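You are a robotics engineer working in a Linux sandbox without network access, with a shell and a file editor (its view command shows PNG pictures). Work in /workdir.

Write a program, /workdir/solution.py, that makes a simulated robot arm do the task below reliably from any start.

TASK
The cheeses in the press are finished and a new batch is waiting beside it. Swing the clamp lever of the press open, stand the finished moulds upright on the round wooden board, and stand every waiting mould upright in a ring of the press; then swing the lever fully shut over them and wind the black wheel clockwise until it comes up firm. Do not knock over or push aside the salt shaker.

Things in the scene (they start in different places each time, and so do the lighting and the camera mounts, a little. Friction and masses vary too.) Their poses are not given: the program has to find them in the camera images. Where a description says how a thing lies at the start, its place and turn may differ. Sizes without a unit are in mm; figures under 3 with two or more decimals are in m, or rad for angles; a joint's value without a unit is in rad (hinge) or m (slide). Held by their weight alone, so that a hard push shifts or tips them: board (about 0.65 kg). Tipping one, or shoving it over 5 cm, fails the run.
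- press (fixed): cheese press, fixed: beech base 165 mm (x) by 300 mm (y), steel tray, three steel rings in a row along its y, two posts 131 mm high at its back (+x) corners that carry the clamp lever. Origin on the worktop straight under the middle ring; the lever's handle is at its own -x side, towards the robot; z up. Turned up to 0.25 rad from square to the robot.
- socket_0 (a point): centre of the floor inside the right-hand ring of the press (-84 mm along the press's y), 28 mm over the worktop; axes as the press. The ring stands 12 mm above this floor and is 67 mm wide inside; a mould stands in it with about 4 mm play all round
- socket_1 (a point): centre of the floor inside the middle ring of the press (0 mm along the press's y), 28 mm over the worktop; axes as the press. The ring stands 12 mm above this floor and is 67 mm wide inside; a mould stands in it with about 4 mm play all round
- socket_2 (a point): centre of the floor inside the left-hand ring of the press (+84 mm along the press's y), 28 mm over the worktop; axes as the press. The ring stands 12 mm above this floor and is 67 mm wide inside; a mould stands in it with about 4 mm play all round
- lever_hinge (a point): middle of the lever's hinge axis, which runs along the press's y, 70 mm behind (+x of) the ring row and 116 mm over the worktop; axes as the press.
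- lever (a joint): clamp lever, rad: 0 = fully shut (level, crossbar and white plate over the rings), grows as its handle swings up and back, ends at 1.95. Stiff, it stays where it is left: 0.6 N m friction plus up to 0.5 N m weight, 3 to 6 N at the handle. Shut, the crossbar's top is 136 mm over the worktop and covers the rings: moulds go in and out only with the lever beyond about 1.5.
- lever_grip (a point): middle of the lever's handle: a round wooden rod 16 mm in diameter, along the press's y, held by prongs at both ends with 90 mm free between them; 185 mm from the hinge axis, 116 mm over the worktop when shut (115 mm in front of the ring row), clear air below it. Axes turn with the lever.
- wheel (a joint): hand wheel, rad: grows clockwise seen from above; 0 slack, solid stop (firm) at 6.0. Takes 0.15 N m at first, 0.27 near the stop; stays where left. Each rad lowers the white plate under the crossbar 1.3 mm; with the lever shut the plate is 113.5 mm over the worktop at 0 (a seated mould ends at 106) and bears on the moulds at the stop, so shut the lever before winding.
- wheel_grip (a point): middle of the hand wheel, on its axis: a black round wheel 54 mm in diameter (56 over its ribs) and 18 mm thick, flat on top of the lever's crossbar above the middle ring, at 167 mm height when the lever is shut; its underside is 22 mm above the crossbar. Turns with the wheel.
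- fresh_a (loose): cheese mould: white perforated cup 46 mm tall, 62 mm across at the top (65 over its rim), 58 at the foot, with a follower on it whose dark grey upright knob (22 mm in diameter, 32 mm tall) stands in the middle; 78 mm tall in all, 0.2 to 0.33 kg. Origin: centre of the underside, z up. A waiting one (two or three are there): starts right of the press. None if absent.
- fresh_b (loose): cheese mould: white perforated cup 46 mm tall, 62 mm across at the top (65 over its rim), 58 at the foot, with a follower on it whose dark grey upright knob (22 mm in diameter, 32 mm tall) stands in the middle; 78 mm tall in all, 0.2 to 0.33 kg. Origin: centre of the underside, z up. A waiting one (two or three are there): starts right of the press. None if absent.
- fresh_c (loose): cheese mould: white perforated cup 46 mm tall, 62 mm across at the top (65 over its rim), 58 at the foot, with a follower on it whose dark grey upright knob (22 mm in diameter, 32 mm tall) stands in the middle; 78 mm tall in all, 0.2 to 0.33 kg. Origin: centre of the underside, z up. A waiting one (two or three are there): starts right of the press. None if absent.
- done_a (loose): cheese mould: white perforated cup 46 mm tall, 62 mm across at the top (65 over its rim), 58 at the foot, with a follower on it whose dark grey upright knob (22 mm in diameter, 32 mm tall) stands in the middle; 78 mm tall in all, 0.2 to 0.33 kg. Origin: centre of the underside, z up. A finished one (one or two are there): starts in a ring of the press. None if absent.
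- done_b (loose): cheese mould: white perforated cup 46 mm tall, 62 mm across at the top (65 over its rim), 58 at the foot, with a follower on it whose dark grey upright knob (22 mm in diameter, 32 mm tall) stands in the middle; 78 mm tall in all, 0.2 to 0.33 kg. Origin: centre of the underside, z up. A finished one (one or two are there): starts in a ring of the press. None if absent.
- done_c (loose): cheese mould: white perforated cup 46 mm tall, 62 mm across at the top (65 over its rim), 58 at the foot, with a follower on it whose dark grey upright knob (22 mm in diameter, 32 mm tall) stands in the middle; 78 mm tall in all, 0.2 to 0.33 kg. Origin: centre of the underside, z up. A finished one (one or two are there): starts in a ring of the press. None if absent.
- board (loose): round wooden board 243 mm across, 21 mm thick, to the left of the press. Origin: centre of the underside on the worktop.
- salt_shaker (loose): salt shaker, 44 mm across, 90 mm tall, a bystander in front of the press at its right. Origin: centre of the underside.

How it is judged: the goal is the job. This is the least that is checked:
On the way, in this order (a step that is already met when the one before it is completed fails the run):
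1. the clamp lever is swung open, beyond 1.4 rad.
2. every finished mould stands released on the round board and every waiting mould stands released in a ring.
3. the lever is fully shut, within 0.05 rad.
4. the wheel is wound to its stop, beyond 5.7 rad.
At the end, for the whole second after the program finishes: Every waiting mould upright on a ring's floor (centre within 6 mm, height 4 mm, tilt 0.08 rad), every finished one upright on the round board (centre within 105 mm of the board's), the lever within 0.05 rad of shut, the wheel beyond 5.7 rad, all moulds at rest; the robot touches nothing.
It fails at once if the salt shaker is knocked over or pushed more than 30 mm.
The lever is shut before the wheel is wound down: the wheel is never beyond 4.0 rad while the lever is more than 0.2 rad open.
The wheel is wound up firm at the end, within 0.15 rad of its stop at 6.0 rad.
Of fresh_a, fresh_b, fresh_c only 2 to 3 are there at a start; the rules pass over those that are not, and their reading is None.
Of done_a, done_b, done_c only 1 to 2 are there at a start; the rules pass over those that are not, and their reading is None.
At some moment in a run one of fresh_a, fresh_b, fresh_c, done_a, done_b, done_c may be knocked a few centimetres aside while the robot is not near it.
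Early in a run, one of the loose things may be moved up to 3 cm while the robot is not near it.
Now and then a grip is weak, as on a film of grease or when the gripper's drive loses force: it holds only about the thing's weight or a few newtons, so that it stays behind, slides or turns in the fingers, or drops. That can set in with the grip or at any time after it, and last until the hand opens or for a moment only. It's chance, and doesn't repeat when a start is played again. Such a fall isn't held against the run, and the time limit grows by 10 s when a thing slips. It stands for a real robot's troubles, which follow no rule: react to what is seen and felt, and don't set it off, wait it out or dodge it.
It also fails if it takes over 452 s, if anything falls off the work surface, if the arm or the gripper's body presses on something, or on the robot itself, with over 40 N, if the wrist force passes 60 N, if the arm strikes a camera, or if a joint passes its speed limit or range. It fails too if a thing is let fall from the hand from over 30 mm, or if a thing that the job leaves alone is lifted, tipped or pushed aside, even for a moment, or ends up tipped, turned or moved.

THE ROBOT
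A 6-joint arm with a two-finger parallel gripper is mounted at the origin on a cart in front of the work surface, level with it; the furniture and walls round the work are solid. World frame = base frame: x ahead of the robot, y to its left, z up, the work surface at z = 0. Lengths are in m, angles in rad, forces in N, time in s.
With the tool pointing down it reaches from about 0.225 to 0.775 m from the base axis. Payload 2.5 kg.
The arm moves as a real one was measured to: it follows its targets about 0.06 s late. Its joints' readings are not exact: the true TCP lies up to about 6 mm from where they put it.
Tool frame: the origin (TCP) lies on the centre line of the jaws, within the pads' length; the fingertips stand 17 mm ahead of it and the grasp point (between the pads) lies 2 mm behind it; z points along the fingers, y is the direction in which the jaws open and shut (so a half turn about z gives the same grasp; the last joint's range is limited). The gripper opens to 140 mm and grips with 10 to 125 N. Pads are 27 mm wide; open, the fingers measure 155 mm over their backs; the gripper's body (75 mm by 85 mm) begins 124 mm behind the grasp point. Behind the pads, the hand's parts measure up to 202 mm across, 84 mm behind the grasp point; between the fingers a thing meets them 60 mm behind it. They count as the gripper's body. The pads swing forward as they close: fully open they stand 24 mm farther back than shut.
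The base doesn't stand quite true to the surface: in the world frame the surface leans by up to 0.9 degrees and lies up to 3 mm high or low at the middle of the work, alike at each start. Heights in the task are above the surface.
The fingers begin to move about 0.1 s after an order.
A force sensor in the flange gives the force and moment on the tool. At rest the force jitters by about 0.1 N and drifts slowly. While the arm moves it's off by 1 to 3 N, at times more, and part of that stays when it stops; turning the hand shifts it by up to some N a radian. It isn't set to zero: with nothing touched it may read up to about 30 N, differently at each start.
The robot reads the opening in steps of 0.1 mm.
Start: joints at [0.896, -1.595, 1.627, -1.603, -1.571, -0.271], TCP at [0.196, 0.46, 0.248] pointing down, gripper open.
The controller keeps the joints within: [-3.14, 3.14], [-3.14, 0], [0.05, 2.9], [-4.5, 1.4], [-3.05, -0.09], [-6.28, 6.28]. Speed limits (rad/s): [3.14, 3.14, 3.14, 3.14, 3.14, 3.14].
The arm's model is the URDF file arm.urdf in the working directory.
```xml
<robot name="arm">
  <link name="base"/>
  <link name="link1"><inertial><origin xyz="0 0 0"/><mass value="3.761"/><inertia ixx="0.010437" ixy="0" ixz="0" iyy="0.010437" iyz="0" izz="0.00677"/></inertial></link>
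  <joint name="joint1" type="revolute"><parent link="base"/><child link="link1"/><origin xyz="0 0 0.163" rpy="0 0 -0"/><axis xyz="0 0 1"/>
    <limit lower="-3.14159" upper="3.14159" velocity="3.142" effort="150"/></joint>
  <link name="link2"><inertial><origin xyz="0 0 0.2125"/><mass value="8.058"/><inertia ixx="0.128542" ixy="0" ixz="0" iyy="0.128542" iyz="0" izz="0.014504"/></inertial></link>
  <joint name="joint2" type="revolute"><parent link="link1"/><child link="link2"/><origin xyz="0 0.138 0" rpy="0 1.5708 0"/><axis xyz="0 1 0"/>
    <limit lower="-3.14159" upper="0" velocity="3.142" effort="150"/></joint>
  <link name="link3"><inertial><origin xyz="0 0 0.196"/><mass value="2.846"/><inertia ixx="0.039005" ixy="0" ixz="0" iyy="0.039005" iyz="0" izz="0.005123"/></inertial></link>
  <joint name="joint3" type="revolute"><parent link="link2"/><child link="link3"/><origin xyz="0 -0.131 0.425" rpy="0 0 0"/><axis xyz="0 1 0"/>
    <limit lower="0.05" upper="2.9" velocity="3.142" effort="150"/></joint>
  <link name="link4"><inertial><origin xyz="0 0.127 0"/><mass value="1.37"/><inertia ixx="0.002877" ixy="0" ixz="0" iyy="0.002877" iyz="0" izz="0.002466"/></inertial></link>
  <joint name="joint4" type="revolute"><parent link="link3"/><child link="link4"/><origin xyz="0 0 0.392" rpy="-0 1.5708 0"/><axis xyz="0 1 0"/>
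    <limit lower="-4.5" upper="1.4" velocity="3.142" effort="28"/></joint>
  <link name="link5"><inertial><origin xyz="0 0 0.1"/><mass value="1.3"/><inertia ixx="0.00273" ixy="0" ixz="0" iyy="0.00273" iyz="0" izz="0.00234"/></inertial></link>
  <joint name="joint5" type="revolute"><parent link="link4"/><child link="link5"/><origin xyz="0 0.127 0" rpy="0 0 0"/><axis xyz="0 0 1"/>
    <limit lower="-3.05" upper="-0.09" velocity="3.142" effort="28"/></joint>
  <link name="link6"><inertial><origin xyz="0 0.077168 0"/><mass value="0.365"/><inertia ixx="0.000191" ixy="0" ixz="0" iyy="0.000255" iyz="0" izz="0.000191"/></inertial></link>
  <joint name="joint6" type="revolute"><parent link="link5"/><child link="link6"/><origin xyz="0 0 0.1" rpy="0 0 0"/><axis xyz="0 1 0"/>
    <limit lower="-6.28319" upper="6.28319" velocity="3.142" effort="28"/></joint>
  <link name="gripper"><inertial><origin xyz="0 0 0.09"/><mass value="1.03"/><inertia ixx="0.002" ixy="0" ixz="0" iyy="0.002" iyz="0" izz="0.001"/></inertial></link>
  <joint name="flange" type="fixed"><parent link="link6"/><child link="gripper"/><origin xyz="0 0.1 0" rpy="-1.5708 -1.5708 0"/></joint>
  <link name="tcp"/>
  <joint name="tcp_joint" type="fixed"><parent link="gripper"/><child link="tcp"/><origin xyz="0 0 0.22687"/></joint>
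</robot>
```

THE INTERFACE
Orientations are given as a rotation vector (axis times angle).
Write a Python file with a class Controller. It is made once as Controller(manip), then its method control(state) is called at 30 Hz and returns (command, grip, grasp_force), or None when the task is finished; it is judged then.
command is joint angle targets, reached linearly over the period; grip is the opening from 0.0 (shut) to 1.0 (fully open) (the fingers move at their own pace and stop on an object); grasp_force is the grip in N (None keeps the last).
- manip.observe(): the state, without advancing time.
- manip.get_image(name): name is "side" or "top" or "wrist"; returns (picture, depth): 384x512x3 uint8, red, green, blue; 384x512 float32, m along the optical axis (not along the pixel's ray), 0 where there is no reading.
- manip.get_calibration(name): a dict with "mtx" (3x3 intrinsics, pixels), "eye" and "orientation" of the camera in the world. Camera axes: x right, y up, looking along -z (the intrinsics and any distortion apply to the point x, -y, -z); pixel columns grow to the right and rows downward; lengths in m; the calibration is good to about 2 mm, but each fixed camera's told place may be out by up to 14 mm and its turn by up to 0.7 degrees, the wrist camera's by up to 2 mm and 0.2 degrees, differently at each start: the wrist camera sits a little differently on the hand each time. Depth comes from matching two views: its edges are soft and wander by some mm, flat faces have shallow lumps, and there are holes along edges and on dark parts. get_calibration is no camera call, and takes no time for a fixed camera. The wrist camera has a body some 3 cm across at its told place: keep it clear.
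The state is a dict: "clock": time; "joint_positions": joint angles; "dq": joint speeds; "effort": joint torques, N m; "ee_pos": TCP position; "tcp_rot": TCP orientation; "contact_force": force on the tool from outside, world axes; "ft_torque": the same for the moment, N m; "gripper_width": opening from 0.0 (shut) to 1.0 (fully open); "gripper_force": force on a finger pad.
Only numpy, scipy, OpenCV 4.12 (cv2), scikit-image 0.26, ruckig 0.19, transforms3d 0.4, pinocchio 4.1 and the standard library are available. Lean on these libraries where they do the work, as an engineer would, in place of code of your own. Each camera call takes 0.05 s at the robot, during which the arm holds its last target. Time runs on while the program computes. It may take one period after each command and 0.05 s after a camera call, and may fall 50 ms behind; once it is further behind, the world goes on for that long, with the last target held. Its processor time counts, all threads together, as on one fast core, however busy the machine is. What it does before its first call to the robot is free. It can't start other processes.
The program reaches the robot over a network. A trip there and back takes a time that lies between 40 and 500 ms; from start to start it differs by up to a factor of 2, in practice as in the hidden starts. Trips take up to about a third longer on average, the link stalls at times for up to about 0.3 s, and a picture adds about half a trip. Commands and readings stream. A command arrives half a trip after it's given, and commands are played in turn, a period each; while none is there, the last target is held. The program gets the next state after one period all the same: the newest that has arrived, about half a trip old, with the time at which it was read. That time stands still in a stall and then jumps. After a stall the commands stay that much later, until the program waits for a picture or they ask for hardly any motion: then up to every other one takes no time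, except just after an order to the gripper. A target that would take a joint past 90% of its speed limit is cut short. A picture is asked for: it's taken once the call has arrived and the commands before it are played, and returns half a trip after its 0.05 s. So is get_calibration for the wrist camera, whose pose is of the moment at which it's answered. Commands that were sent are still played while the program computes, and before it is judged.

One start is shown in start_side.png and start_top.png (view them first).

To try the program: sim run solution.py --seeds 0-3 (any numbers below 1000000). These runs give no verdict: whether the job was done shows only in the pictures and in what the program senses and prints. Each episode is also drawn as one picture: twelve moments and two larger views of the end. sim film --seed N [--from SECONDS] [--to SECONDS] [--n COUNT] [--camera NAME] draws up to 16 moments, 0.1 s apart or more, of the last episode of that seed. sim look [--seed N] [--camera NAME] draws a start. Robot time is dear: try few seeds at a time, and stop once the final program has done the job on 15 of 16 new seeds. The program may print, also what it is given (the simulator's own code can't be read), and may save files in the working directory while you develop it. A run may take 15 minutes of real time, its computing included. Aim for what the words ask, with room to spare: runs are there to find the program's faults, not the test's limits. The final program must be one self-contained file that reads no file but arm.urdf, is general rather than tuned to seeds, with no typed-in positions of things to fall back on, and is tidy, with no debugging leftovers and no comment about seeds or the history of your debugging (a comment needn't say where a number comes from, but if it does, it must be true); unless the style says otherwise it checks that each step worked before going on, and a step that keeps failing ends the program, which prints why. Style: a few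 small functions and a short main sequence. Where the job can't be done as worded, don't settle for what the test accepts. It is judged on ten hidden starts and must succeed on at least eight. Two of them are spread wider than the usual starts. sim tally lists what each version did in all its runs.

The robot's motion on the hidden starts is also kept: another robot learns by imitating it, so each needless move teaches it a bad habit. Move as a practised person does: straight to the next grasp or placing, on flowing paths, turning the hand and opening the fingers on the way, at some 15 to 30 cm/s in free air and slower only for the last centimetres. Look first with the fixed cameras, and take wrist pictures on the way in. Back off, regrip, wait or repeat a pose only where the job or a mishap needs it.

View /workdir/start_side.png

View /workdir/start_top.png

```bash
cd /workdir; ls -la; sim --help; sim run --help; sim film --help; sim look --help; nproc; free -g; python -V; python -c "import matplotlib"
```

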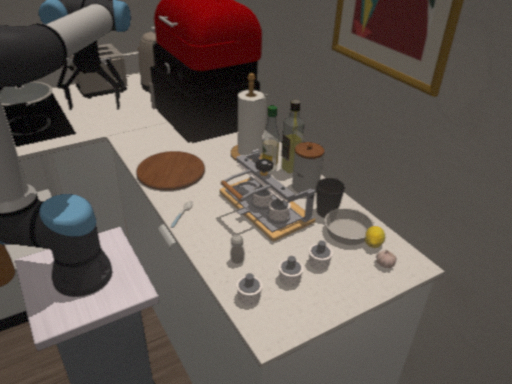

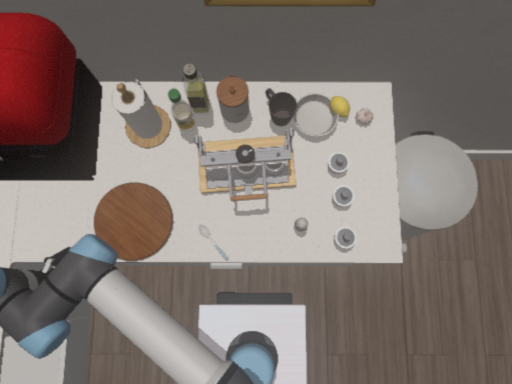

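```text
total 564
drwxr-xr-x  3 agent agent   4096 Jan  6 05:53 .
drwxr-xr-x 23 root  root    4096 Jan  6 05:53 ..
-rw-r--r--  1 agent agent   2854 Jan  1  1970 arm.urdf
drwxr-xr-x  2 agent agent   4096 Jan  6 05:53 pics
-rw-r--r--  1 agent agent 310240 Jan  1  1970 start_side.png
-rw-r--r--  1 agent agent 246402 Jan  1  1970 start_top.png
usage: sim [-h] {run,look,film,tally} ...

positional arguments:
  {run,look,film,tally}

options:
  -h, --help            show this help message and exit
usage: sim run [-h] [--seeds SEEDS] [--film] program

positional arguments:
  program

options:
  -h, --help     show this help message and exit
  --seeds SEEDS
  --film
usage: sim film [-h] [--seed SEED] [--from START] [--to STOP] [--n N]
                [--camera CAMERA]

options:
  -h, --help       show this help message and exit
  --seed SEED
  --from START
  --to STOP
  --n N
  --camera CAMERA
usage: sim look [-h] [--seed SEED] [--camera CAMERA]

options:
  -h, --help       show this help message and exit
  --seed SEED
  --camera CAMERA
4
               total        used        free      shared  buff/cache   available
Mem:               7           0           6           0           0           7
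Swap:              0           0           0
Python 3.13.15
Traceback (most recent call last):
  File "<string>", line 1, in <module>
    import matplotlib
ModuleNotFoundError: No module named 'matplotlib'
```

```bash
cd /workdir; mkdir -p data; cat > cap.py <<'E'
import numpy as np, pickle, time, os
class Controller:
    def __init__(s, m):
        s.m=m; s.n=0
    def control(s, st):
        m=s.m
        if s.n==0:
            d={'state':st}
            for c in ['top','side','wrist']:
                t=m.observe()['clock']
                d[c]=m.get_image(c)+(m.get_calibration(c),)
                print(c,t,m.observe()['clock'],d[c][2])
            d['top2']=m.get_image('top')
            print(st)
            f='data/c_%d.pkl'%(abs(d['top'][2]['eye'][0])*1e7)
            pickle.dump(d,open(f,'wb')); print(f)
        s.n+=1
        if s.n>2: return None
        return st['joint_positions'],1.0,None
E
time sim run cap.py --seeds 0-7; ls data pics
```

```text
seed 0: ran (3.41 s)
  peaks (forces smoothed over 0.04 s; joint_speed as a share of its limit): {'wrist_N': 0.02, 'joint_speed': 0.0}
  printed:
    top 0.0 0.2667 {'mtx': array([[459.52707651,   0.        , 258.03385145],
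           [  0.        , 459.52707651, 183.33098027],
           [  0.        ,   0.        ,   1.        ]]), 'eye': array([0.23184352, 0.00180048, 1.41197178]), 'orientation': array([ 0.15278424, -0.16342392, -1.5674949 ])}
    side 0.2667 0.6917 {'mtx': array([[464.06774712,   0.        , 250.91646648],
           [  0.        , 464.06774712, 193.47100207],
           [  0.        ,   0.        ,   1.        ]]), 'eye': array([-0.08406828, -0.95696693,  0.86224356]), 'orientation': array([ 0.94441303, -0.25226966, -0.51199137])}
    wrist 0.6917 1.325 {'mtx': array([[366.46161799,   0.        , 256.01032897],
           [  0.        , 366.46161799, 197.80822782],
           [  0.        ,   0.        ,   1.        ]]), 'eye': array([0.23564109, 0.51917152, 0.45489075]), 'orientation': array([-0.20743561,  0.04294264, -0.40168264])}
    {'clock': 0.0, 'joint_positions': array([ 0.895692, -1.5945  ,  1.627212, -1.6035  , -1.5708  , -0.27132 ]), 'dq': array([ 1.76795066e-04, -5.04001402e-04, -1.18624213e-03,  1.74404036e-05,
           -1.12362492e-03, -1.23786356e-04]), 'effort': array([ 3.52278716e-01, -2.27390862e+01, -2.36761924e+01, -2.66302287e+00,
            2.29910370e-02,  1.46294007e-02]), 'ee_pos': array([0.19645624, 0.45979281, 0.24819296]), 'tcp_rot': array([ 2.62176756e+00,  1.73086719e+00, -1.06753114e-05]), 'contact_force': array([ 2.95737585,  5.28881147, -8.83354466]), 'ft_torque': array([ 0.12606129, -0.16924464, -0.05790075]), 'gripper_force': 0.0, 'gripper_width': 1.0005}
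    data/c_2318435.pkl
seed 1: ran (4.44 s)
  peaks (forces smoothed over 0.04 s; joint_speed as a share of its limit): {'wrist_N': 0.02, 'joint_speed': 0.0}
  printed:
    top 0.0 0.4333 {'mtx': array([[459.52707651,   0.        , 258.03385145],
           [  0.        , 459.52707651, 183.33098027],
           [  0.        ,   0.        ,   1.        ]]), 'eye': array([ 0.22184847, -0.0059221 ,  1.40105909]), 'orientation': array([ 0.13622346, -0.14330294, -1.58475467])}
    side 0.4333 1.025 {'mtx': array([[464.06774712,   0.        , 250.91646648],
           [  0.        , 464.06774712, 193.47100207],
           [  0.        ,   0.        ,   1.        ]]), 'eye': array([-0.06653697, -0.95269127,  0.88658714]), 'orientation': array([ 0.90621549, -0.25171462, -0.49774959])}
    wrist 1.025 2.0833 {'mtx': array([[366.46161799,   0.        , 256.01032897],
           [  0.        , 366.46161799, 197.80822782],
           [  0.        ,   0.        ,   1.        ]]), 'eye': array([0.23564088, 0.51917164, 0.45489098]), 'orientation': array([-0.20743579,  0.04294256, -0.40168294])}
    {'clock': 0.0, 'joint_positions': array([ 0.895704, -1.5945  ,  1.6272  , -1.603512, -1.5708  , -0.271296]), 'dq': array([-4.98603876e-04, -2.78922510e-05, -1.04219118e-03,  3.83278243e-04,
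            7.55799519e-04,  7.28412007e-04]), 'effort': array([  0.36024205, -22.78724044, -23.65801732,  -2.65756935,
             0.06357043,   0.0341374 ]), 'ee_pos': array([0.19645572, 0.45980141, 0.24820006]), 'tcp_rot': array([-2.62178189e+00, -1.73085407e+00, -2.52015242e-05]), 'contact_force': array([ 0.6783898 , -5.32379678, -2.28545269]), 'ft_torque': array([-0.04514478,  0.02874749, -0.06147298]), 'gripper_force': 0.0, 'gripper_width': 1.0005}
    data/c_2218484.pkl
seed 2: ran (3.27 s)
  peaks (forces smoothed over 0.04 s; joint_speed as a share of its limit): {'wrist_N': 0.02, 'joint_speed': 0.0}
  printed:
    top 0.0 0.2667 {'mtx': array([[459.52707651,   0.        , 258.03385145],
           [  0.        , 459.52707651, 183.33098027],
           [  0.        ,   0.        ,   1.        ]]), 'eye': array([ 0.21470628, -0.01709227,  1.43884143]), 'orientation': array([ 0.16038261, -0.15575255, -1.59565712])}
    side 0.2667 0.6833 {'mtx': array([[464.06774712,   0.        , 250.91646648],
           [  0.        , 464.06774712, 193.47100207],
           [  0.        ,   0.        ,   1.        ]]), 'eye': array([-0.05920562, -0.95283202,  0.88317245]), 'orientation': array([ 0.95492542, -0.2580911 , -0.48794816])}
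    wrist 0.6833 1.2917 {'mtx': array([[366.46161799,   0.        , 256.01032897],
           [  0.        , 366.46161799, 197.80822782],
           [  0.        ,   0.        ,   1.        ]]), 'eye': array([0.23563955, 0.51917183, 0.45489084]), 'orientation': array([-0.20743561,  0.04294263, -0.40168276])}
    {'clock': 0.0, 'joint_positions': array([ 0.895716, -1.5945  ,  1.627212, -1.6035  , -1.570812, -0.271284]), 'dq': array([-0.0006204 , -0.00063768,  0.00041292,  0.00077632,  0.00028255,
           -0.00084195]), 'effort': array([  0.35241064, -22.81961026, -23.67762751,  -2.66375494,
             0.02632315,  -0.02651173]), 'ee_pos': array([0.19644827, 0.45979508, 0.24819296]), 'tcp_rot': array([ 2.62176841e+00,  1.73084517e+00, -4.88503435e-06]), 'contact_force': array([-0.22464916, -1.79699304, -7.65570873]), 'ft_torque': array([ 0.07158443,  0.10251256, -0.02450602]), 'gripper_force': 0.0, 'gripper_width': 1.0005}
    data/c_2147062.pkl
seed 3: ran (4.62 s)
  peaks (forces smoothed over 0.04 s; joint_speed as a share of its limit): {'wrist_N': 0.02, 'joint_speed': 0.0}
  printed:
    top 0.0 0.4583 {'mtx': array([[459.52707651,   0.        , 258.03385145],
           [  0.        , 459.52707651, 183.33098027],
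           [  0.        ,   0.        ,   1.        ]]), 'eye': array([ 0.22910133, -0.01705226,  1.4322327 ]), 'orientation': array([ 0.14087419, -0.14915215, -1.57754366])}
    side 0.4583 1.1 {'mtx': array([[464.06774712,   0.        , 250.91646648],
           [  0.        , 464.06774712, 193.47100207],
           [  0.        ,   0.        ,   1.        ]]), 'eye': array([-0.0848448 , -0.95172637,  0.88097084]), 'orientation': array([ 0.92091777, -0.28689479, -0.46059215])}
    wrist 1.1 2.1583 {'mtx': array([[366.46161799,   0.        , 256.01032897],
           [  0.        , 366.46161799, 197.80822782],
           [  0.        ,   0.        ,   1.        ]]), 'eye': array([0.23564063, 0.51917168, 0.45489095]), 'orientation': array([-0.20743555,  0.04294258, -0.40168258])}
    {'clock': 0.0, 'joint_positions': array([ 0.895704, -1.5945  ,  1.6272  , -1.6035  , -1.570788, -0.271296]), 'dq': array([-0.00078124,  0.00028793, -0.00010128,  0.00097073, -0.00050219,
           -0.00061259]), 'effort': array([ 3.21675395e-01, -2.28739948e+01, -2.36859005e+01, -2.62255627e+00,
            4.36519526e-02, -5.32566839e-03]), 'ee_pos': array([0.19645021, 0.4598008 , 0.24819886]), 'tcp_rot': array([-2.62177544e+00, -1.73084981e+00, -1.47341272e-06]), 'contact_force': array([2.58202944, 0.18101367, 0.61496726]), 'ft_torque': array([-0.00266886, -0.034575  , -0.00949771]), 'gripper_force': 0.0, 'gripper_width': 1.0005}
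    data/c_2291013.pkl
seed 4: ran (4.0 s)
  peaks (forces smoothed over 0.04 s; joint_speed as a share of its limit): {'wrist_N': 0.02, 'joint_speed': 0.0}
  printed:
    top 0.0 0.35 {'mtx': array([[459.52707651,   0.        , 258.03385145],
           [  0.        , 459.52707651, 183.33098027],
           [  0.        ,   0.        ,   1.        ]]), 'eye': array([ 0.22575677, -0.00890963,  1.39421822]), 'orientation': array([ 0.15260998, -0.16836233, -1.60184895])}
    side 0.35 0.9 {'mtx': array([[464.06774712,   0.        , 250.91646648],
           [  0.        , 464.06774712, 193.47100207],
           [  0.        ,   0.        ,   1.        ]]), 'eye': array([-0.07789769, -0.95417183,  0.88725119]), 'orientation': array([ 0.92683313, -0.2771502 , -0.4806116 ])}
    wrist 0.9 1.7667 {'mtx': array([[366.46161799,   0.        , 256.01032897],
           [  0.        , 366.46161799, 197.80822782],
           [  0.        ,   0.        ,   1.        ]]), 'eye': array([0.23564102, 0.51917166, 0.45489094]), 'orientation': array([-0.20743588,  0.04294272, -0.40168263])}
    {'clock': 0.0, 'joint_positions': array([ 0.895704, -1.5945  ,  1.6272  , -1.603488, -1.5708  , -0.271296]), 'dq': array([-4.18347586e-04,  3.12158963e-05, -4.85971015e-04, -1.20331530e-05,
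           -7.60036886e-04,  1.08539578e-04]), 'effort': array([ 3.46006423e-01, -2.28481027e+01, -2.36860650e+01, -2.64919232e+00,
           -6.51795612e-03, -2.01546993e-02]), 'ee_pos': array([0.19645082, 0.45979529, 0.24819766]), 'tcp_rot': array([ 2.62177794e+00,  1.73085146e+00, -1.06751403e-05]), 'contact_force': array([-6.64314706, -0.72972898, -1.90937284]), 'ft_torque': array([ 0.00099192,  0.2034726 , -0.06260608]), 'gripper_force': 0.0, 'gripper_width': 1.0005}
    data/c_2257567.pkl
seed 5: ran (3.69 s)
  peaks (forces smoothed over 0.04 s; joint_speed as a share of its limit): {'wrist_N': 0.02, 'joint_speed': 0.0}
  printed:
    top 0.0 0.325 {'mtx': array([[459.52707651,   0.        , 258.03385145],
           [  0.        , 459.52707651, 183.33098027],
           [  0.        ,   0.        ,   1.        ]]), 'eye': array([ 0.20232486, -0.01002088,  1.42631978]), 'orientation': array([ 0.16185386, -0.17062861, -1.60761983])}
    side 0.325 0.7917 {'mtx': array([[464.06774712,   0.        , 250.91646648],
           [  0.        , 464.06774712, 193.47100207],
           [  0.        ,   0.        ,   1.        ]]), 'eye': array([-0.0598737 , -0.96371534,  0.87703361]), 'orientation': array([ 0.94926669, -0.24002624, -0.46881566])}
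    wrist 0.7917 1.55 {'mtx': array([[366.46161799,   0.        , 256.01032897],
           [  0.        , 366.46161799, 197.80822782],
           [  0.        ,   0.        ,   1.        ]]), 'eye': array([0.23563978, 0.51917177, 0.45489074]), 'orientation': array([-0.20743558,  0.04294265, -0.40168272])}
    {'clock': 0.0, 'joint_positions': array([ 0.895704, -1.5945  ,  1.6272  , -1.603512, -1.570788, -0.271308]), 'dq': array([-4.62098330e-05,  8.30706773e-04, -6.84326096e-04, -4.47795900e-04,
           -8.23573602e-06, -1.39142698e-04]), 'effort': array([ 3.49638776e-01, -2.29154068e+01, -2.37228465e+01, -2.63226675e+00,
           -1.63740006e-02,  1.70369667e-02]), 'ee_pos': array([0.19645266, 0.45980387, 0.24820006]), 'tcp_rot': array([-2.62176198e+00, -1.73086351e+00, -1.94118061e-05]), 'contact_force': array([ 1.04582626, -6.16087317, -1.2640928 ]), 'ft_torque': array([-0.38027476, -0.11958844,  0.25499944]), 'gripper_force': 0.0, 'gripper_width': 1.0005}
    data/c_2023248.pkl
seed 6: ran (4.17 s)
  peaks (forces smoothed over 0.04 s; joint_speed as a share of its limit): {'wrist_N': 0.02, 'joint_speed': 0.0}
  printed:
    top 0.0 0.3833 {'mtx': array([[459.52707651,   0.        , 258.03385145],
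           [  0.        , 459.52707651, 183.33098027],
           [  0.        ,   0.        ,   1.        ]]), 'eye': array([ 0.20649185, -0.02671566,  1.43306767]), 'orientation': array([ 0.14859337, -0.15793475, -1.53795121])}
    side 0.3833 0.9333 {'mtx': array([[464.06774712,   0.        , 250.91646648],
           [  0.        , 464.06774712, 193.47100207],
           [  0.        ,   0.        ,   1.        ]]), 'eye': array([-0.08484815, -0.95437436,  0.89274496]), 'orientation': array([ 0.93504316, -0.27224554, -0.47242628])}
    wrist 0.9333 1.9083 {'mtx': array([[366.46161799,   0.        , 256.01032897],
           [  0.        , 366.46161799, 197.80822782],
           [  0.        ,   0.        ,   1.        ]]), 'eye': array([0.23564087, 0.51917171, 0.45489105]), 'orientation': array([-0.20743551,  0.04294262, -0.40168295])}
    {'clock': 0.0, 'joint_positions': array([ 0.895692, -1.5945  ,  1.6272  , -1.6035  , -1.570812, -0.271296]), 'dq': array([-8.39594204e-04,  6.42004509e-04, -1.36214352e-04, -8.91499938e-05,
           -6.22146435e-04,  1.81404009e-04]), 'effort': array([ 3.34587422e-01, -2.28519786e+01, -2.36800572e+01, -2.61477901e+00,
            6.14676298e-02,  1.63611935e-02]), 'ee_pos': array([0.19646185, 0.45979354, 0.24819886]), 'tcp_rot': array([2.62178187e+00, 1.73083147e+00, 1.30527697e-05]), 'contact_force': array([-2.59754559,  7.16353532,  0.76475312]), 'ft_torque': array([0.18941708, 0.05491799, 0.04419308]), 'gripper_force': 0.0, 'gripper_width': 1.0005}
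    data/c_2064918.pkl
seed 7: ran (4.69 s)
  peaks (forces smoothed over 0.04 s; joint_speed as a share of its limit): {'wrist_N': 0.02, 'joint_speed': 0.0}
  printed:
    top 0.0 0.4583 {'mtx': array([[459.52707651,   0.        , 258.03385145],
           [  0.        , 459.52707651, 183.33098027],
           [  0.        ,   0.        ,   1.        ]]), 'eye': array([ 2.21171003e-01, -1.23028643e-03,  1.39982146e+00]), 'orientation': array([ 0.12737961, -0.17530132, -1.57485256])}
    side 0.4583 1.0917 {'mtx': array([[464.06774712,   0.        , 250.91646648],
           [  0.        , 464.06774712, 193.47100207],
           [  0.        ,   0.        ,   1.        ]]), 'eye': array([-0.08421747, -0.97153033,  0.86144969]), 'orientation': array([ 0.95266318, -0.27477282, -0.45056014])}
    wrist 1.0917 2.1833 {'mtx': array([[366.46161799,   0.        , 256.01032897],
           [  0.        , 366.46161799, 197.80822782],
           [  0.        ,   0.        ,   1.        ]]), 'eye': array([0.23564094, 0.51917189, 0.45489148]), 'orientation': array([-0.20743547,  0.04294261, -0.40168281])}
    {'clock': 0.0, 'joint_positions': array([ 0.895692, -1.5945  ,  1.6272  , -1.603512, -1.5708  , -0.271308]), 'dq': array([-0.00070107, -0.00016317, -0.00015656,  0.00051189,  0.00050061,
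           -0.00068835]), 'effort': array([ 3.45052891e-01, -2.28105758e+01, -2.37098217e+01, -2.57975796e+00,
           -1.81484732e-03, -5.11286170e-02]), 'ee_pos': array([0.19646124, 0.45979906, 0.24820006]), 'tcp_rot': array([-2.62178189e+00, -1.73085407e+00, -2.52015490e-05]), 'contact_force': array([ 1.53025808, -5.00753861,  0.50747631]), 'ft_torque': array([-0.09770673, -0.03680575, -0.00918346]), 'gripper_force': 0.0, 'gripper_width': 1.0005}
    data/c_2211710.pkl
seed 0 drawn, picture: /workdir/pics/film_8_0.png
seed 1 drawn, picture: /workdir/pics/film_8_1.png
seed 2 drawn, picture: /workdir/pics/film_8_2.png
seed 3 drawn, picture: /workdir/pics/film_8_3.png
seed 4 drawn, picture: /workdir/pics/film_8_4.png
seed 5 drawn, picture: /workdir/pics/film_8_5.png
seed 6 drawn, picture: /workdir/pics/film_8_6.png
seed 7 drawn, picture: /workdir/pics/film_8_7.png
8 run
data:
c_2023248.pkl
c_2064918.pkl
c_2147062.pkl
c_2211710.pkl
c_2218484.pkl
c_2257567.pkl
c_2291013.pkl
c_2318435.pkl

pics:
film_8_0.png
film_8_1.png
film_8_2.png
film_8_3.png
film_8_4.png
film_8_5.png
film_8_6.png
film_8_7.png

real	0m45.645s
user	0m0.028s
sys	0m0.005s
```

```bash
cd /workdir; i=0; for n in 2318435 2218484 2147062 2291013 2257567 2023248 2064918 2211710; do mv data/c_$n.pkl data/s$i.pkl; i=$((i+1)); done
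cat > v.py <<'E'
import numpy as np, pickle, cv2
from scipy.spatial.transform import Rotation as R
def cloud(d):
    rgb,z,c=d; K=c['mtx']; v,u=np.mgrid[:384,:512]
    P=np.stack([(u-K[0,2])/K[0,0]*z,-(v-K[1,2])/K[1,1]*z,-z],-1)
    return P@R.from_rotvec(c['orientation']).as_matrix().T+c['eye']
def col(h,ok,lo=-0.02,hi=0.2):
    im=cv2.applyColorMap(np.clip((h-lo)/(hi-lo)*255,0,255).astype(np.uint8),cv2.COLORMAP_TURBO); im[~ok]=0; return im
if __name__=='__main__':
  rows=[]
  for i in range(8):
    d=pickle.load(open(f'data/s{i}.pkl','rb'))
    P=cloud(d['top'])
    a=np.hstack([d['top'][0][60:290,70:440,::-1],col(P[...,2],d['top'][1]>0)[60:290,70:440]])
    rows.append(cv2.resize(a,None,fx=2,fy=2,interpolation=cv2.INTER_CUBIC))
  cv2.imwrite('a.png',np.vstack(rows[:4]));cv2.imwrite('b.png',np.vstack(rows[4:]))
  st=d['state']; Rt=R.from_rotvec(st['tcp_rot']).as_matrix(); c=d['wrist'][2]
  print(Rt, Rt.T@(c['eye']-st['ee_pos']), Rt.T@R.from_rotvec(c['orientation']).as_matrix())
  cv2.imwrite('c.png',np.vstack([np.hstack([d[k][0][...,::-1],col(cloud(d[k])[...,2],d[k][1]>0)]) for k in ['wrist','side']]))
E
python v.py
```

View /workdir/a.png

View /workdir/b.png

View /workdir/c.png

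View /workdir/pics/film_8_0.png

```text
[[ 3.92912176e-01  9.19576001e-01  1.26628776e-05]
 [ 9.19576001e-01 -3.92912176e-01  9.93948313e-06]
 [ 1.41155089e-05  7.73913439e-06 -1.00000000e+00]] [ 0.06999493  0.012702   -0.20669033] [[ 5.60804512e-04  9.77943142e-01  2.08870524e-01]
 [ 9.99999698e-01 -6.61010677e-04  4.09950213e-04]
 [ 5.38973646e-04  2.08870231e-01 -9.77943217e-01]]
```

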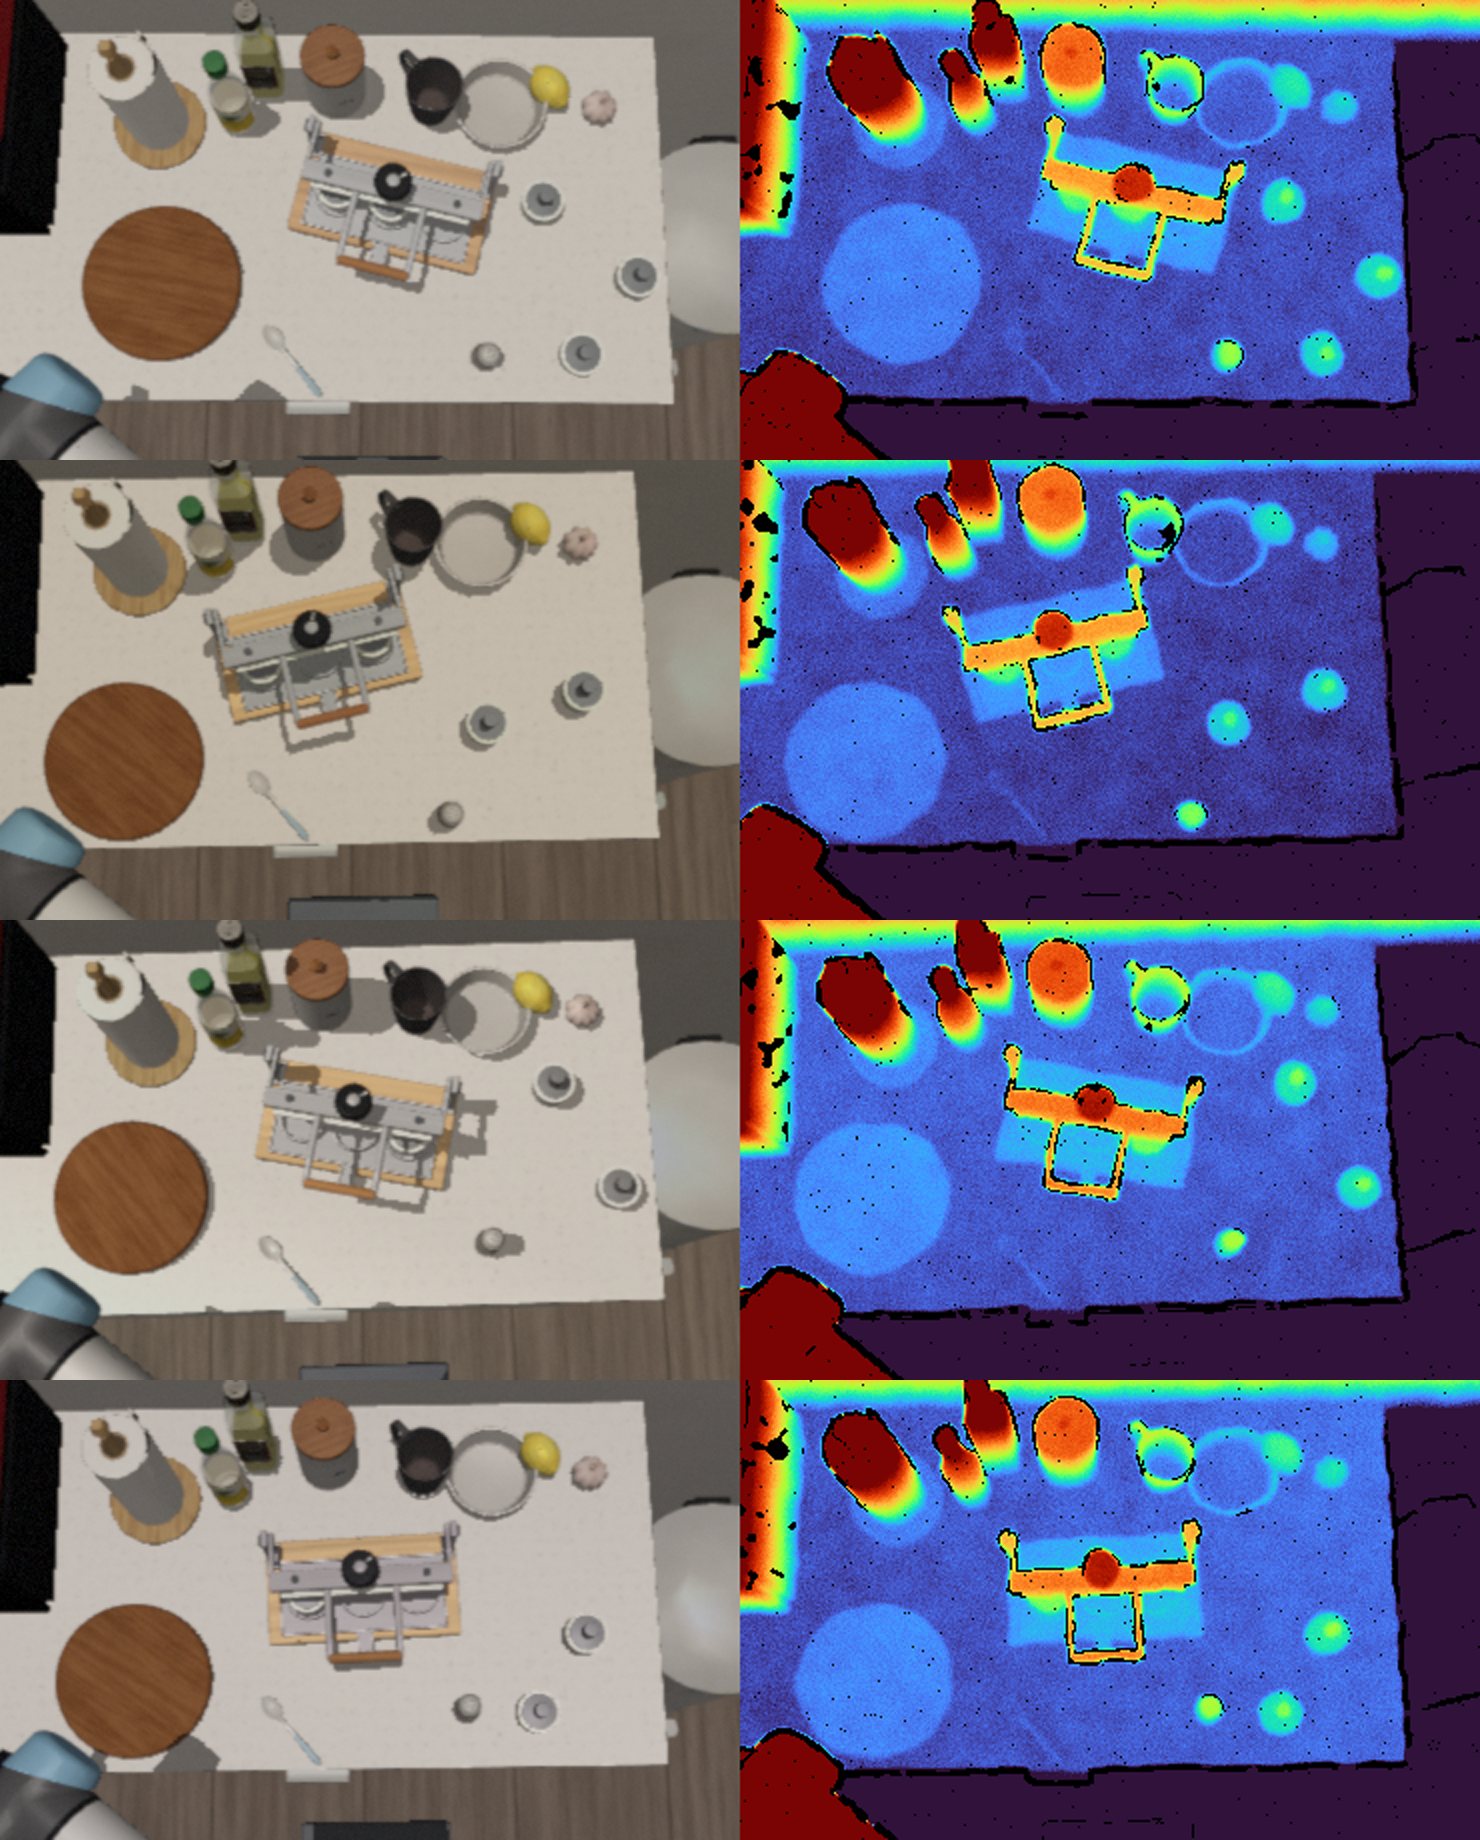

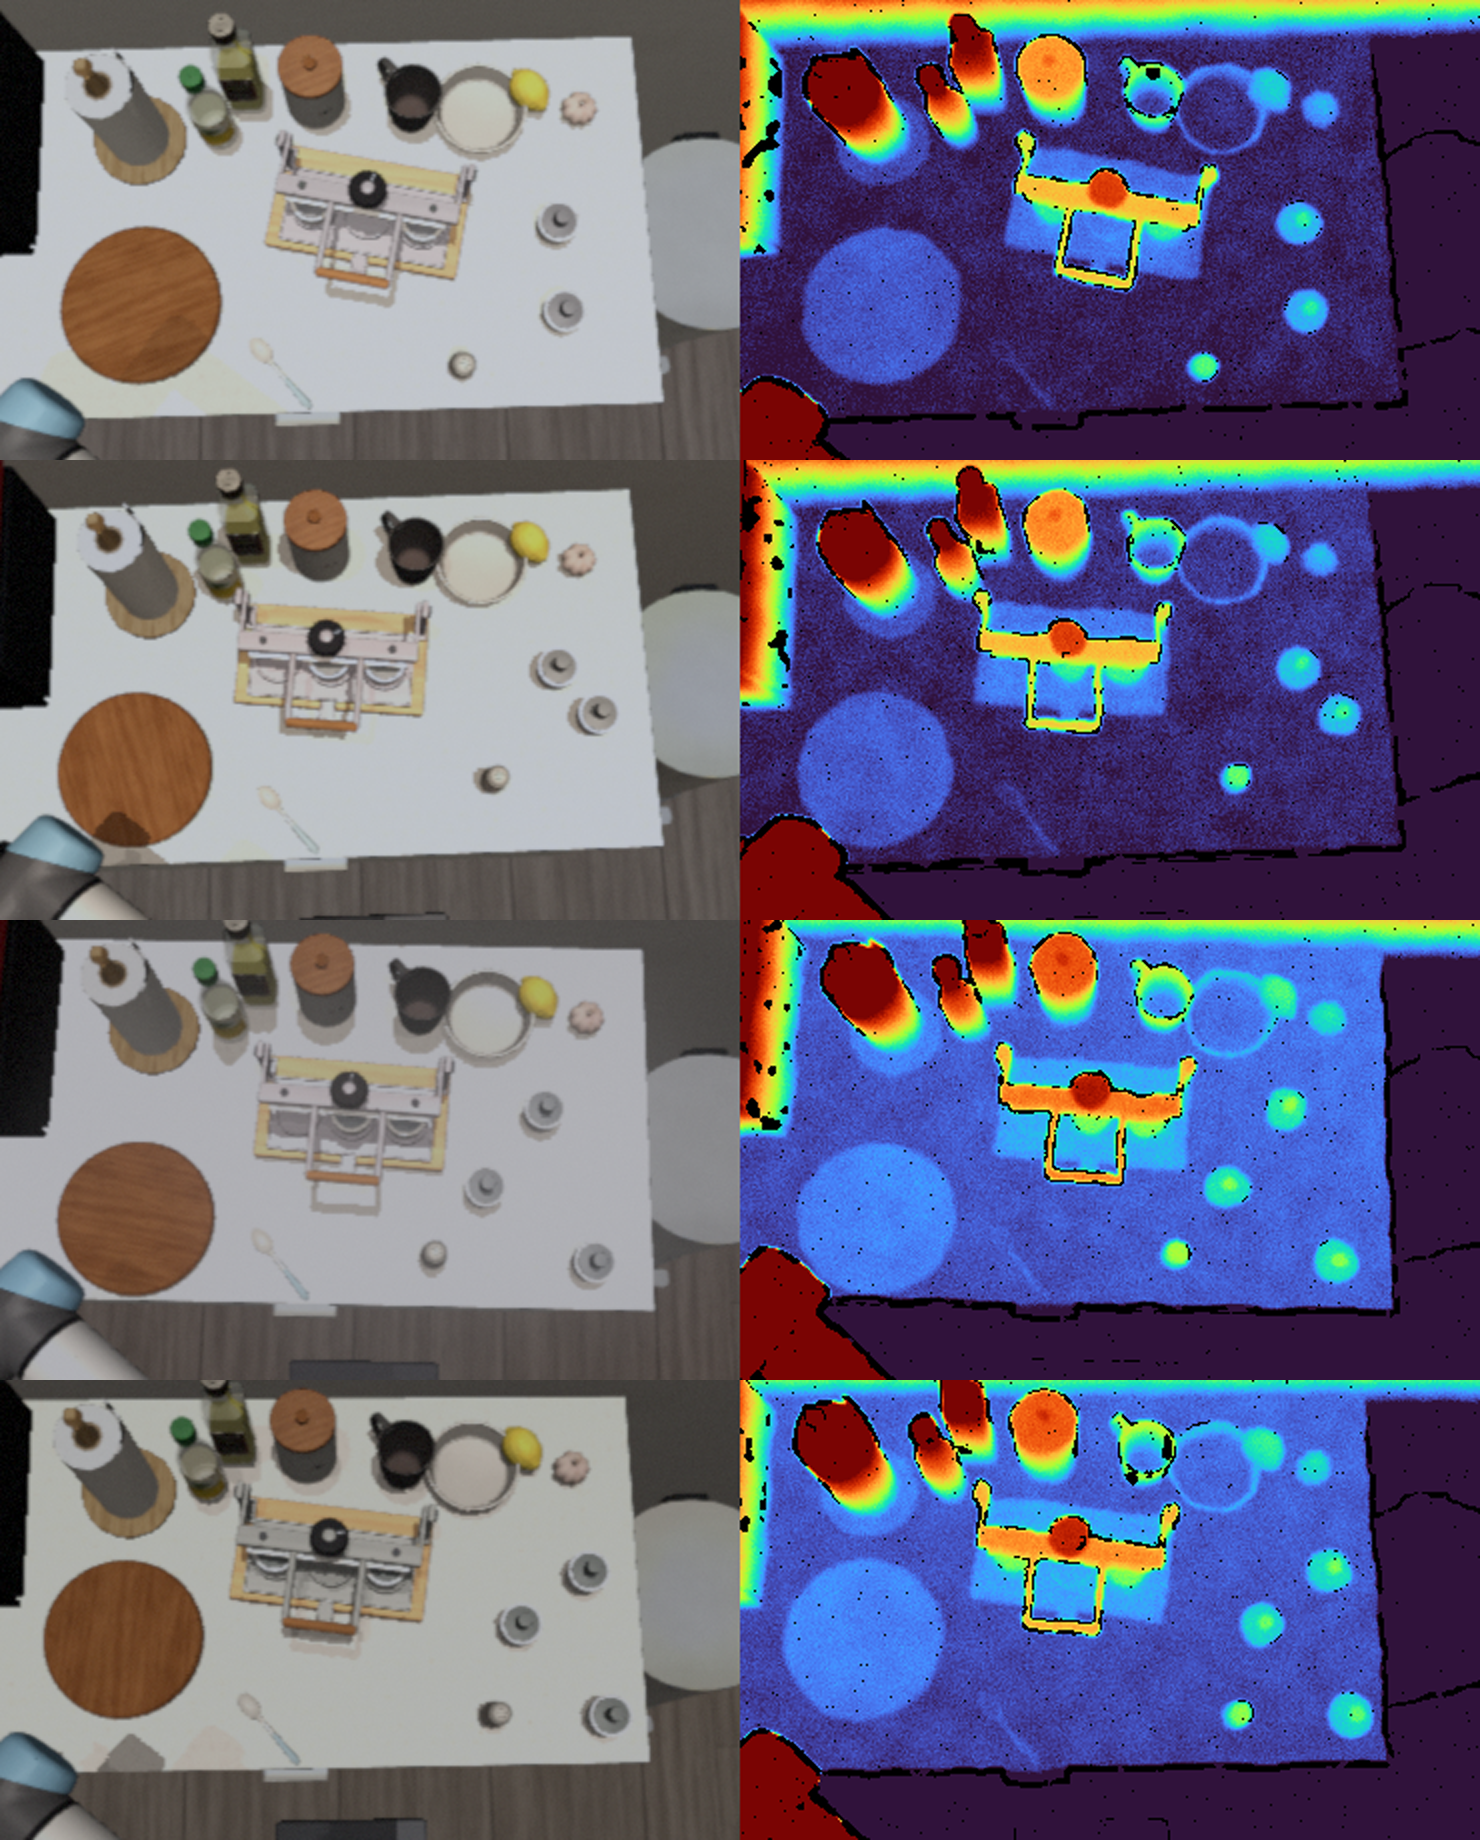

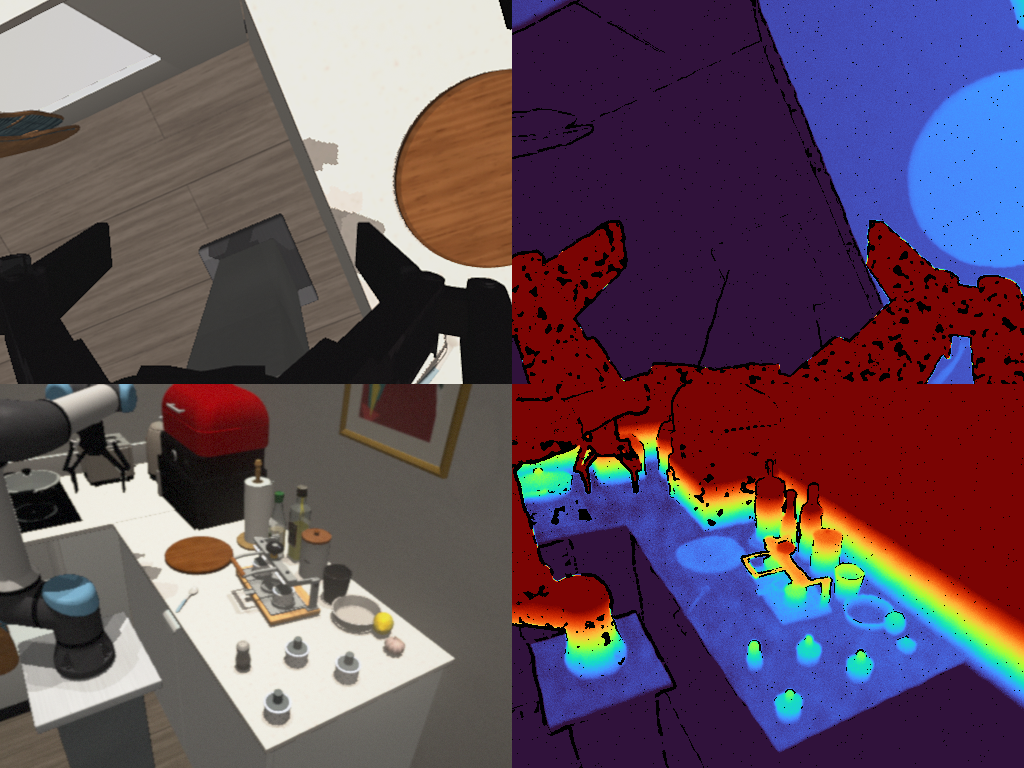

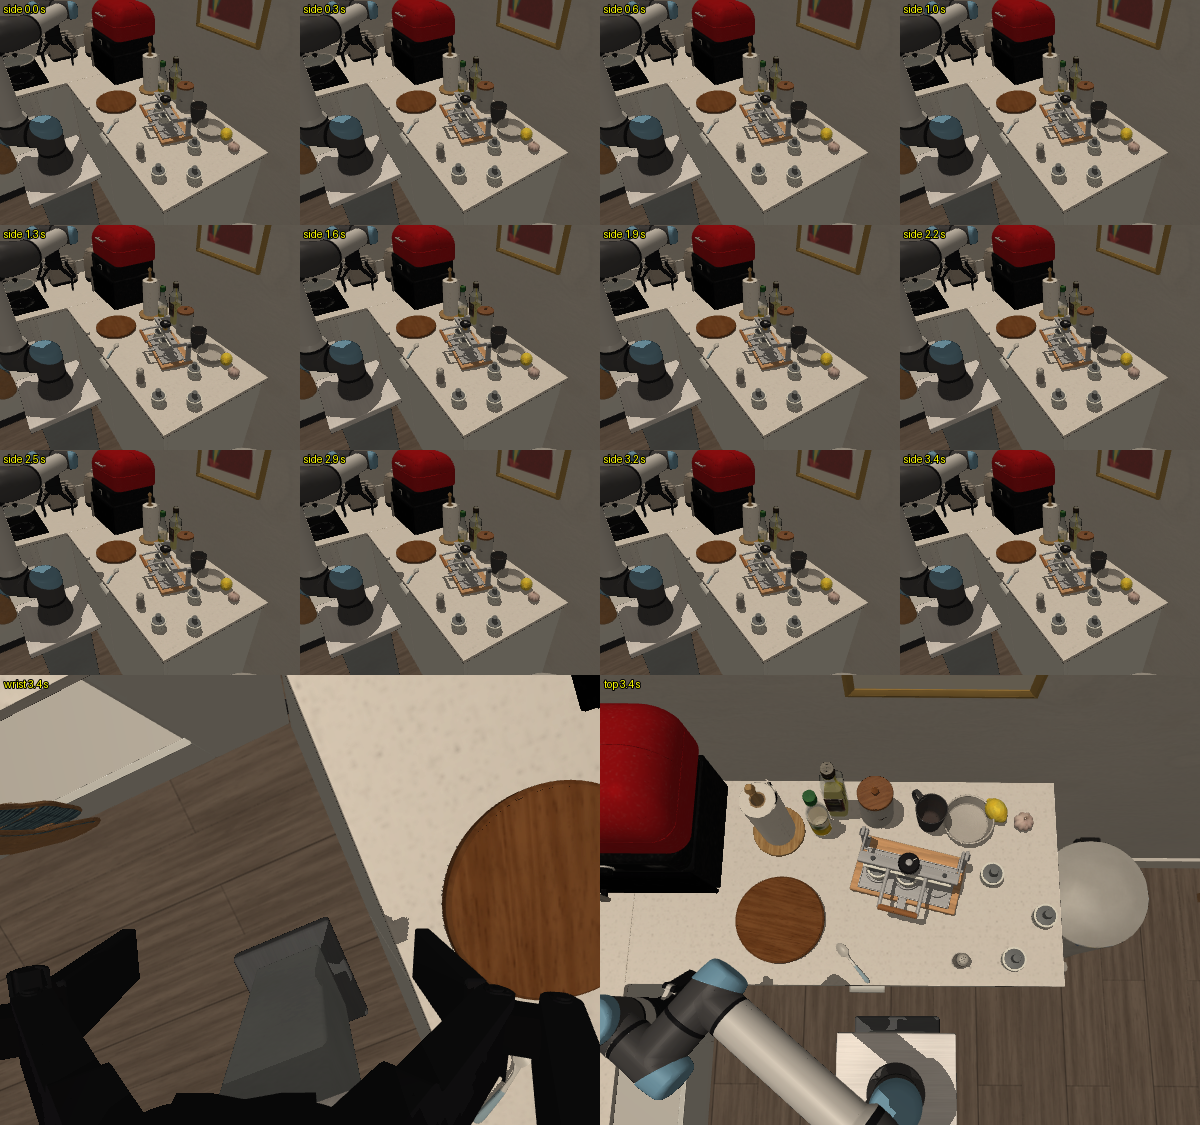

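```bash
cd /workdir; cat > t1.py <<'E'
from v import *
from scipy import ndimage as ndi
for i in range(8):
    d=pickle.load(open(f'data/s{i}.pkl','rb'))
    P=cloud(d['top']); ok=d['top'][1]>0
    m=ok&(abs(P[...,2])<.04)&(P[...,0]>.25)&(np.hypot(P[...,0],P[...,1])<.95)
    Q=P[m]; A=np.c_[Q[:,:2],np.ones(len(Q))]; c=np.array([0,0,np.median(Q[:,2])])
    for t in (.012,.008,.005,.005):
        k=abs(A@c-Q[:,2])<t; c=np.linalg.lstsq(A[k],Q[k,2],rcond=None)[0]
    H=P[...,2]-P[...,:2]@c[:2]-c[2]
    print(i,c.round(4),np.std((A@c-Q[:,2])[k]).round(4), 'table',Q[k].min(0).round(2),Q[k].max(0).round(2))
    for name,lo,hi in (('bar',.126,.146),('mould',.03,.11),('board',.014,.028)):
        L,n=ndi.label(ok&(H>lo)&(H<hi+(.04 if name=='bar' else 0)))
        for j in range(1,n+1):
            k=L==j
            if k.sum()<80: continue
            (cx,cy),(w,h),a=cv2.minAreaRect(P[k][:,:2].astype(np.float32))
            if name=='bar' and .24<max(w,h)<.33 or name=='mould' and max(w,h)<.08 and cy<0 and .25<cx<.7 or name=='board' and .2<min(w,h) and max(w,h)<.26:
                print('  ',name,np.round([cx,cy,w,h,a,np.percentile(H[k],97)],3))
E
python t1.py
```

```text
0 [ 0.0091 -0.004  -0.0066] 0.0025 table [ 0.26 -0.46 -0.01] [0.88 0.8  0.01]
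   bar [ 5.8000e-01 -3.2000e-02  2.6400e-01  5.6000e-02  7.3881e+01  1.8200e-01]
   mould [ 0.584 -0.266  0.062  0.069 54.587  0.076]
   mould [ 0.468 -0.407  0.065  0.065 39.664  0.078]
   mould [ 0.35  -0.315  0.062  0.06  27.638  0.077]
   mould [ 3.4700e-01 -1.7000e-01  3.9000e-02  4.5000e-02  7.6076e+01  9.2000e-02]
   board [4.6600e-01 3.2300e-01 2.3800e-01 2.4000e-01 6.7063e+01 2.5000e-02]
1 [ 0.0083  0.0046 -0.0098] 0.0025 table [ 0.25 -0.44 -0.01] [0.86 0.79 0.  ]
   bar [ 0.553  0.073  0.074  0.261 22.978  0.184]
   mould [ 0.49  -0.329  0.063  0.064 25.053  0.075]
   mould [ 0.441 -0.182  0.064  0.059 18.888  0.076]
   mould [ 0.303 -0.12   0.043  0.039 18.467  0.09 ]
   board [3.9500e-01 3.7000e-01 2.3900e-01 2.3600e-01 6.9584e+01 2.4000e-02]
2 [ 0.0154 -0.0006 -0.0048] 0.0025 table [ 0.26 -0.46 -0.01] [0.89 0.81 0.01]
   bar [5.6500e-01 1.2000e-02 2.6100e-01 6.0000e-02 8.0642e+01 1.8400e-01]
   mould [ 0.626 -0.302  0.062  0.067 54.019  0.075]
   mould [ 5.1000e-01 -6.5000e-02  7.9000e-02  5.9000e-02  8.6017e+01  1.0400e-01]
   mould [ 0.457 -0.391  0.061  0.062 39.224  0.077]
   mould [ 3.7600e-01 -1.8600e-01  4.1000e-02  4.4000e-02  6.2525e+01  9.3000e-02]
   board [0.468 0.367 0.237 0.241 0.592 0.025]
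3 [ 0.0082 -0.0126 -0.0009] 0.0025 table [ 0.25 -0.47 -0.01] [0.88 0.8  0.02]
   bar [ 5.4400e-01 -5.0000e-03  2.6000e-01  8.0000e-02  8.1697e+01  1.8300e-01]
   mould [ 0.476 -0.349  0.061  0.065 20.55   0.08 ]
   mould [ 0.354 -0.272  0.06   0.063  0.109  0.075]
   mould [ 3.6100e-01 -1.6200e-01  4.0000e-02  3.6000e-02  5.1189e+01  9.1000e-02]
   board [4.1600e-01 3.5000e-01 2.4000e-01 2.3700e-01 2.5067e+01 2.5000e-02]
4 [ 0.0073 -0.0032 -0.0195] 0.0025 table [ 0.25 -0.46 -0.02] [ 0.86  0.78 -0.01]
   bar [ 5.4400e-01 -1.4000e-02  2.5900e-01  1.0600e-01  8.7471e+01  1.8500e-01]
   mould [ 0.537 -0.309  0.063  0.064 50.704  0.076]
   mould [ 0.401 -0.31   0.059  0.063 46.354  0.075]
   mould [ 3.2400e-01 -1.5000e-01  3.7000e-02  4.2000e-02  4.2677e+01  9.0000e-02]
   board [4.3700e-01 3.3400e-01 2.3200e-01 2.3700e-01 8.6871e+01 2.5000e-02]
5 [ 0.0103 -0.004  -0.0187] 0.0025 table [ 0.26 -0.46 -0.02] [ 0.88  0.8  -0.  ]
   bar [5.7800e-01 4.4000e-02 2.6200e-01 6.3000e-02 8.5106e+01 1.8300e-01]
   mould [ 0.553 -0.313  0.06   0.065 42.025  0.075]
   mould [ 4.7500e-01 -3.7100e-01  5.8000e-02  6.3000e-02  6.1603e+01  7.8000e-02]
   mould [ 3.8100e-01 -2.0100e-01  4.1000e-02  4.0000e-02  7.3165e+01  9.2000e-02]
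   board [4.2600e-01 3.5600e-01 2.3800e-01 2.3700e-01 4.4742e+01 2.4000e-02]
6 [ 0.0147 -0.0111 -0.004 ] 0.0025 table [ 0.25 -0.46 -0.01] [0.87 0.79 0.02]
   bar [0.565 0.01  0.077 0.256 7.73  0.184]
   mould [ 5.8400e-01 -2.9400e-01  5.8000e-02  6.6000e-02  8.0495e+01  7.7000e-02]
   mould [ 0.457 -0.202  0.058  0.065  2.92   0.076]
   mould [ 0.352 -0.122  0.044  0.038 15.891  0.091]
   mould [ 0.348 -0.368  0.062  0.063 33.28   0.076]
   board [0.398 0.338 0.234 0.241 6.741 0.025]
7 [ 0.023  -0.0034 -0.0128] 0.0025 table [ 0.28 -0.46 -0.01] [0.88 0.75 0.01]
   bar [5.9400e-01 2.3000e-02 2.6000e-01 7.2000e-02 8.6526e+01 1.8200e-01]
   mould [ 0.574 -0.372  0.062  0.065 15.409  0.077]
   mould [ 0.492 -0.265  0.059  0.062 32.721  0.076]
   mould [ 0.351 -0.395  0.064  0.065 59.574  0.077]
   mould [ 0.353 -0.222  0.038  0.036  3.884  0.091]
   board [4.7800e-01 3.4100e-01 2.4100e-01 2.3500e-01 4.1096e+01 2.5000e-02]
```

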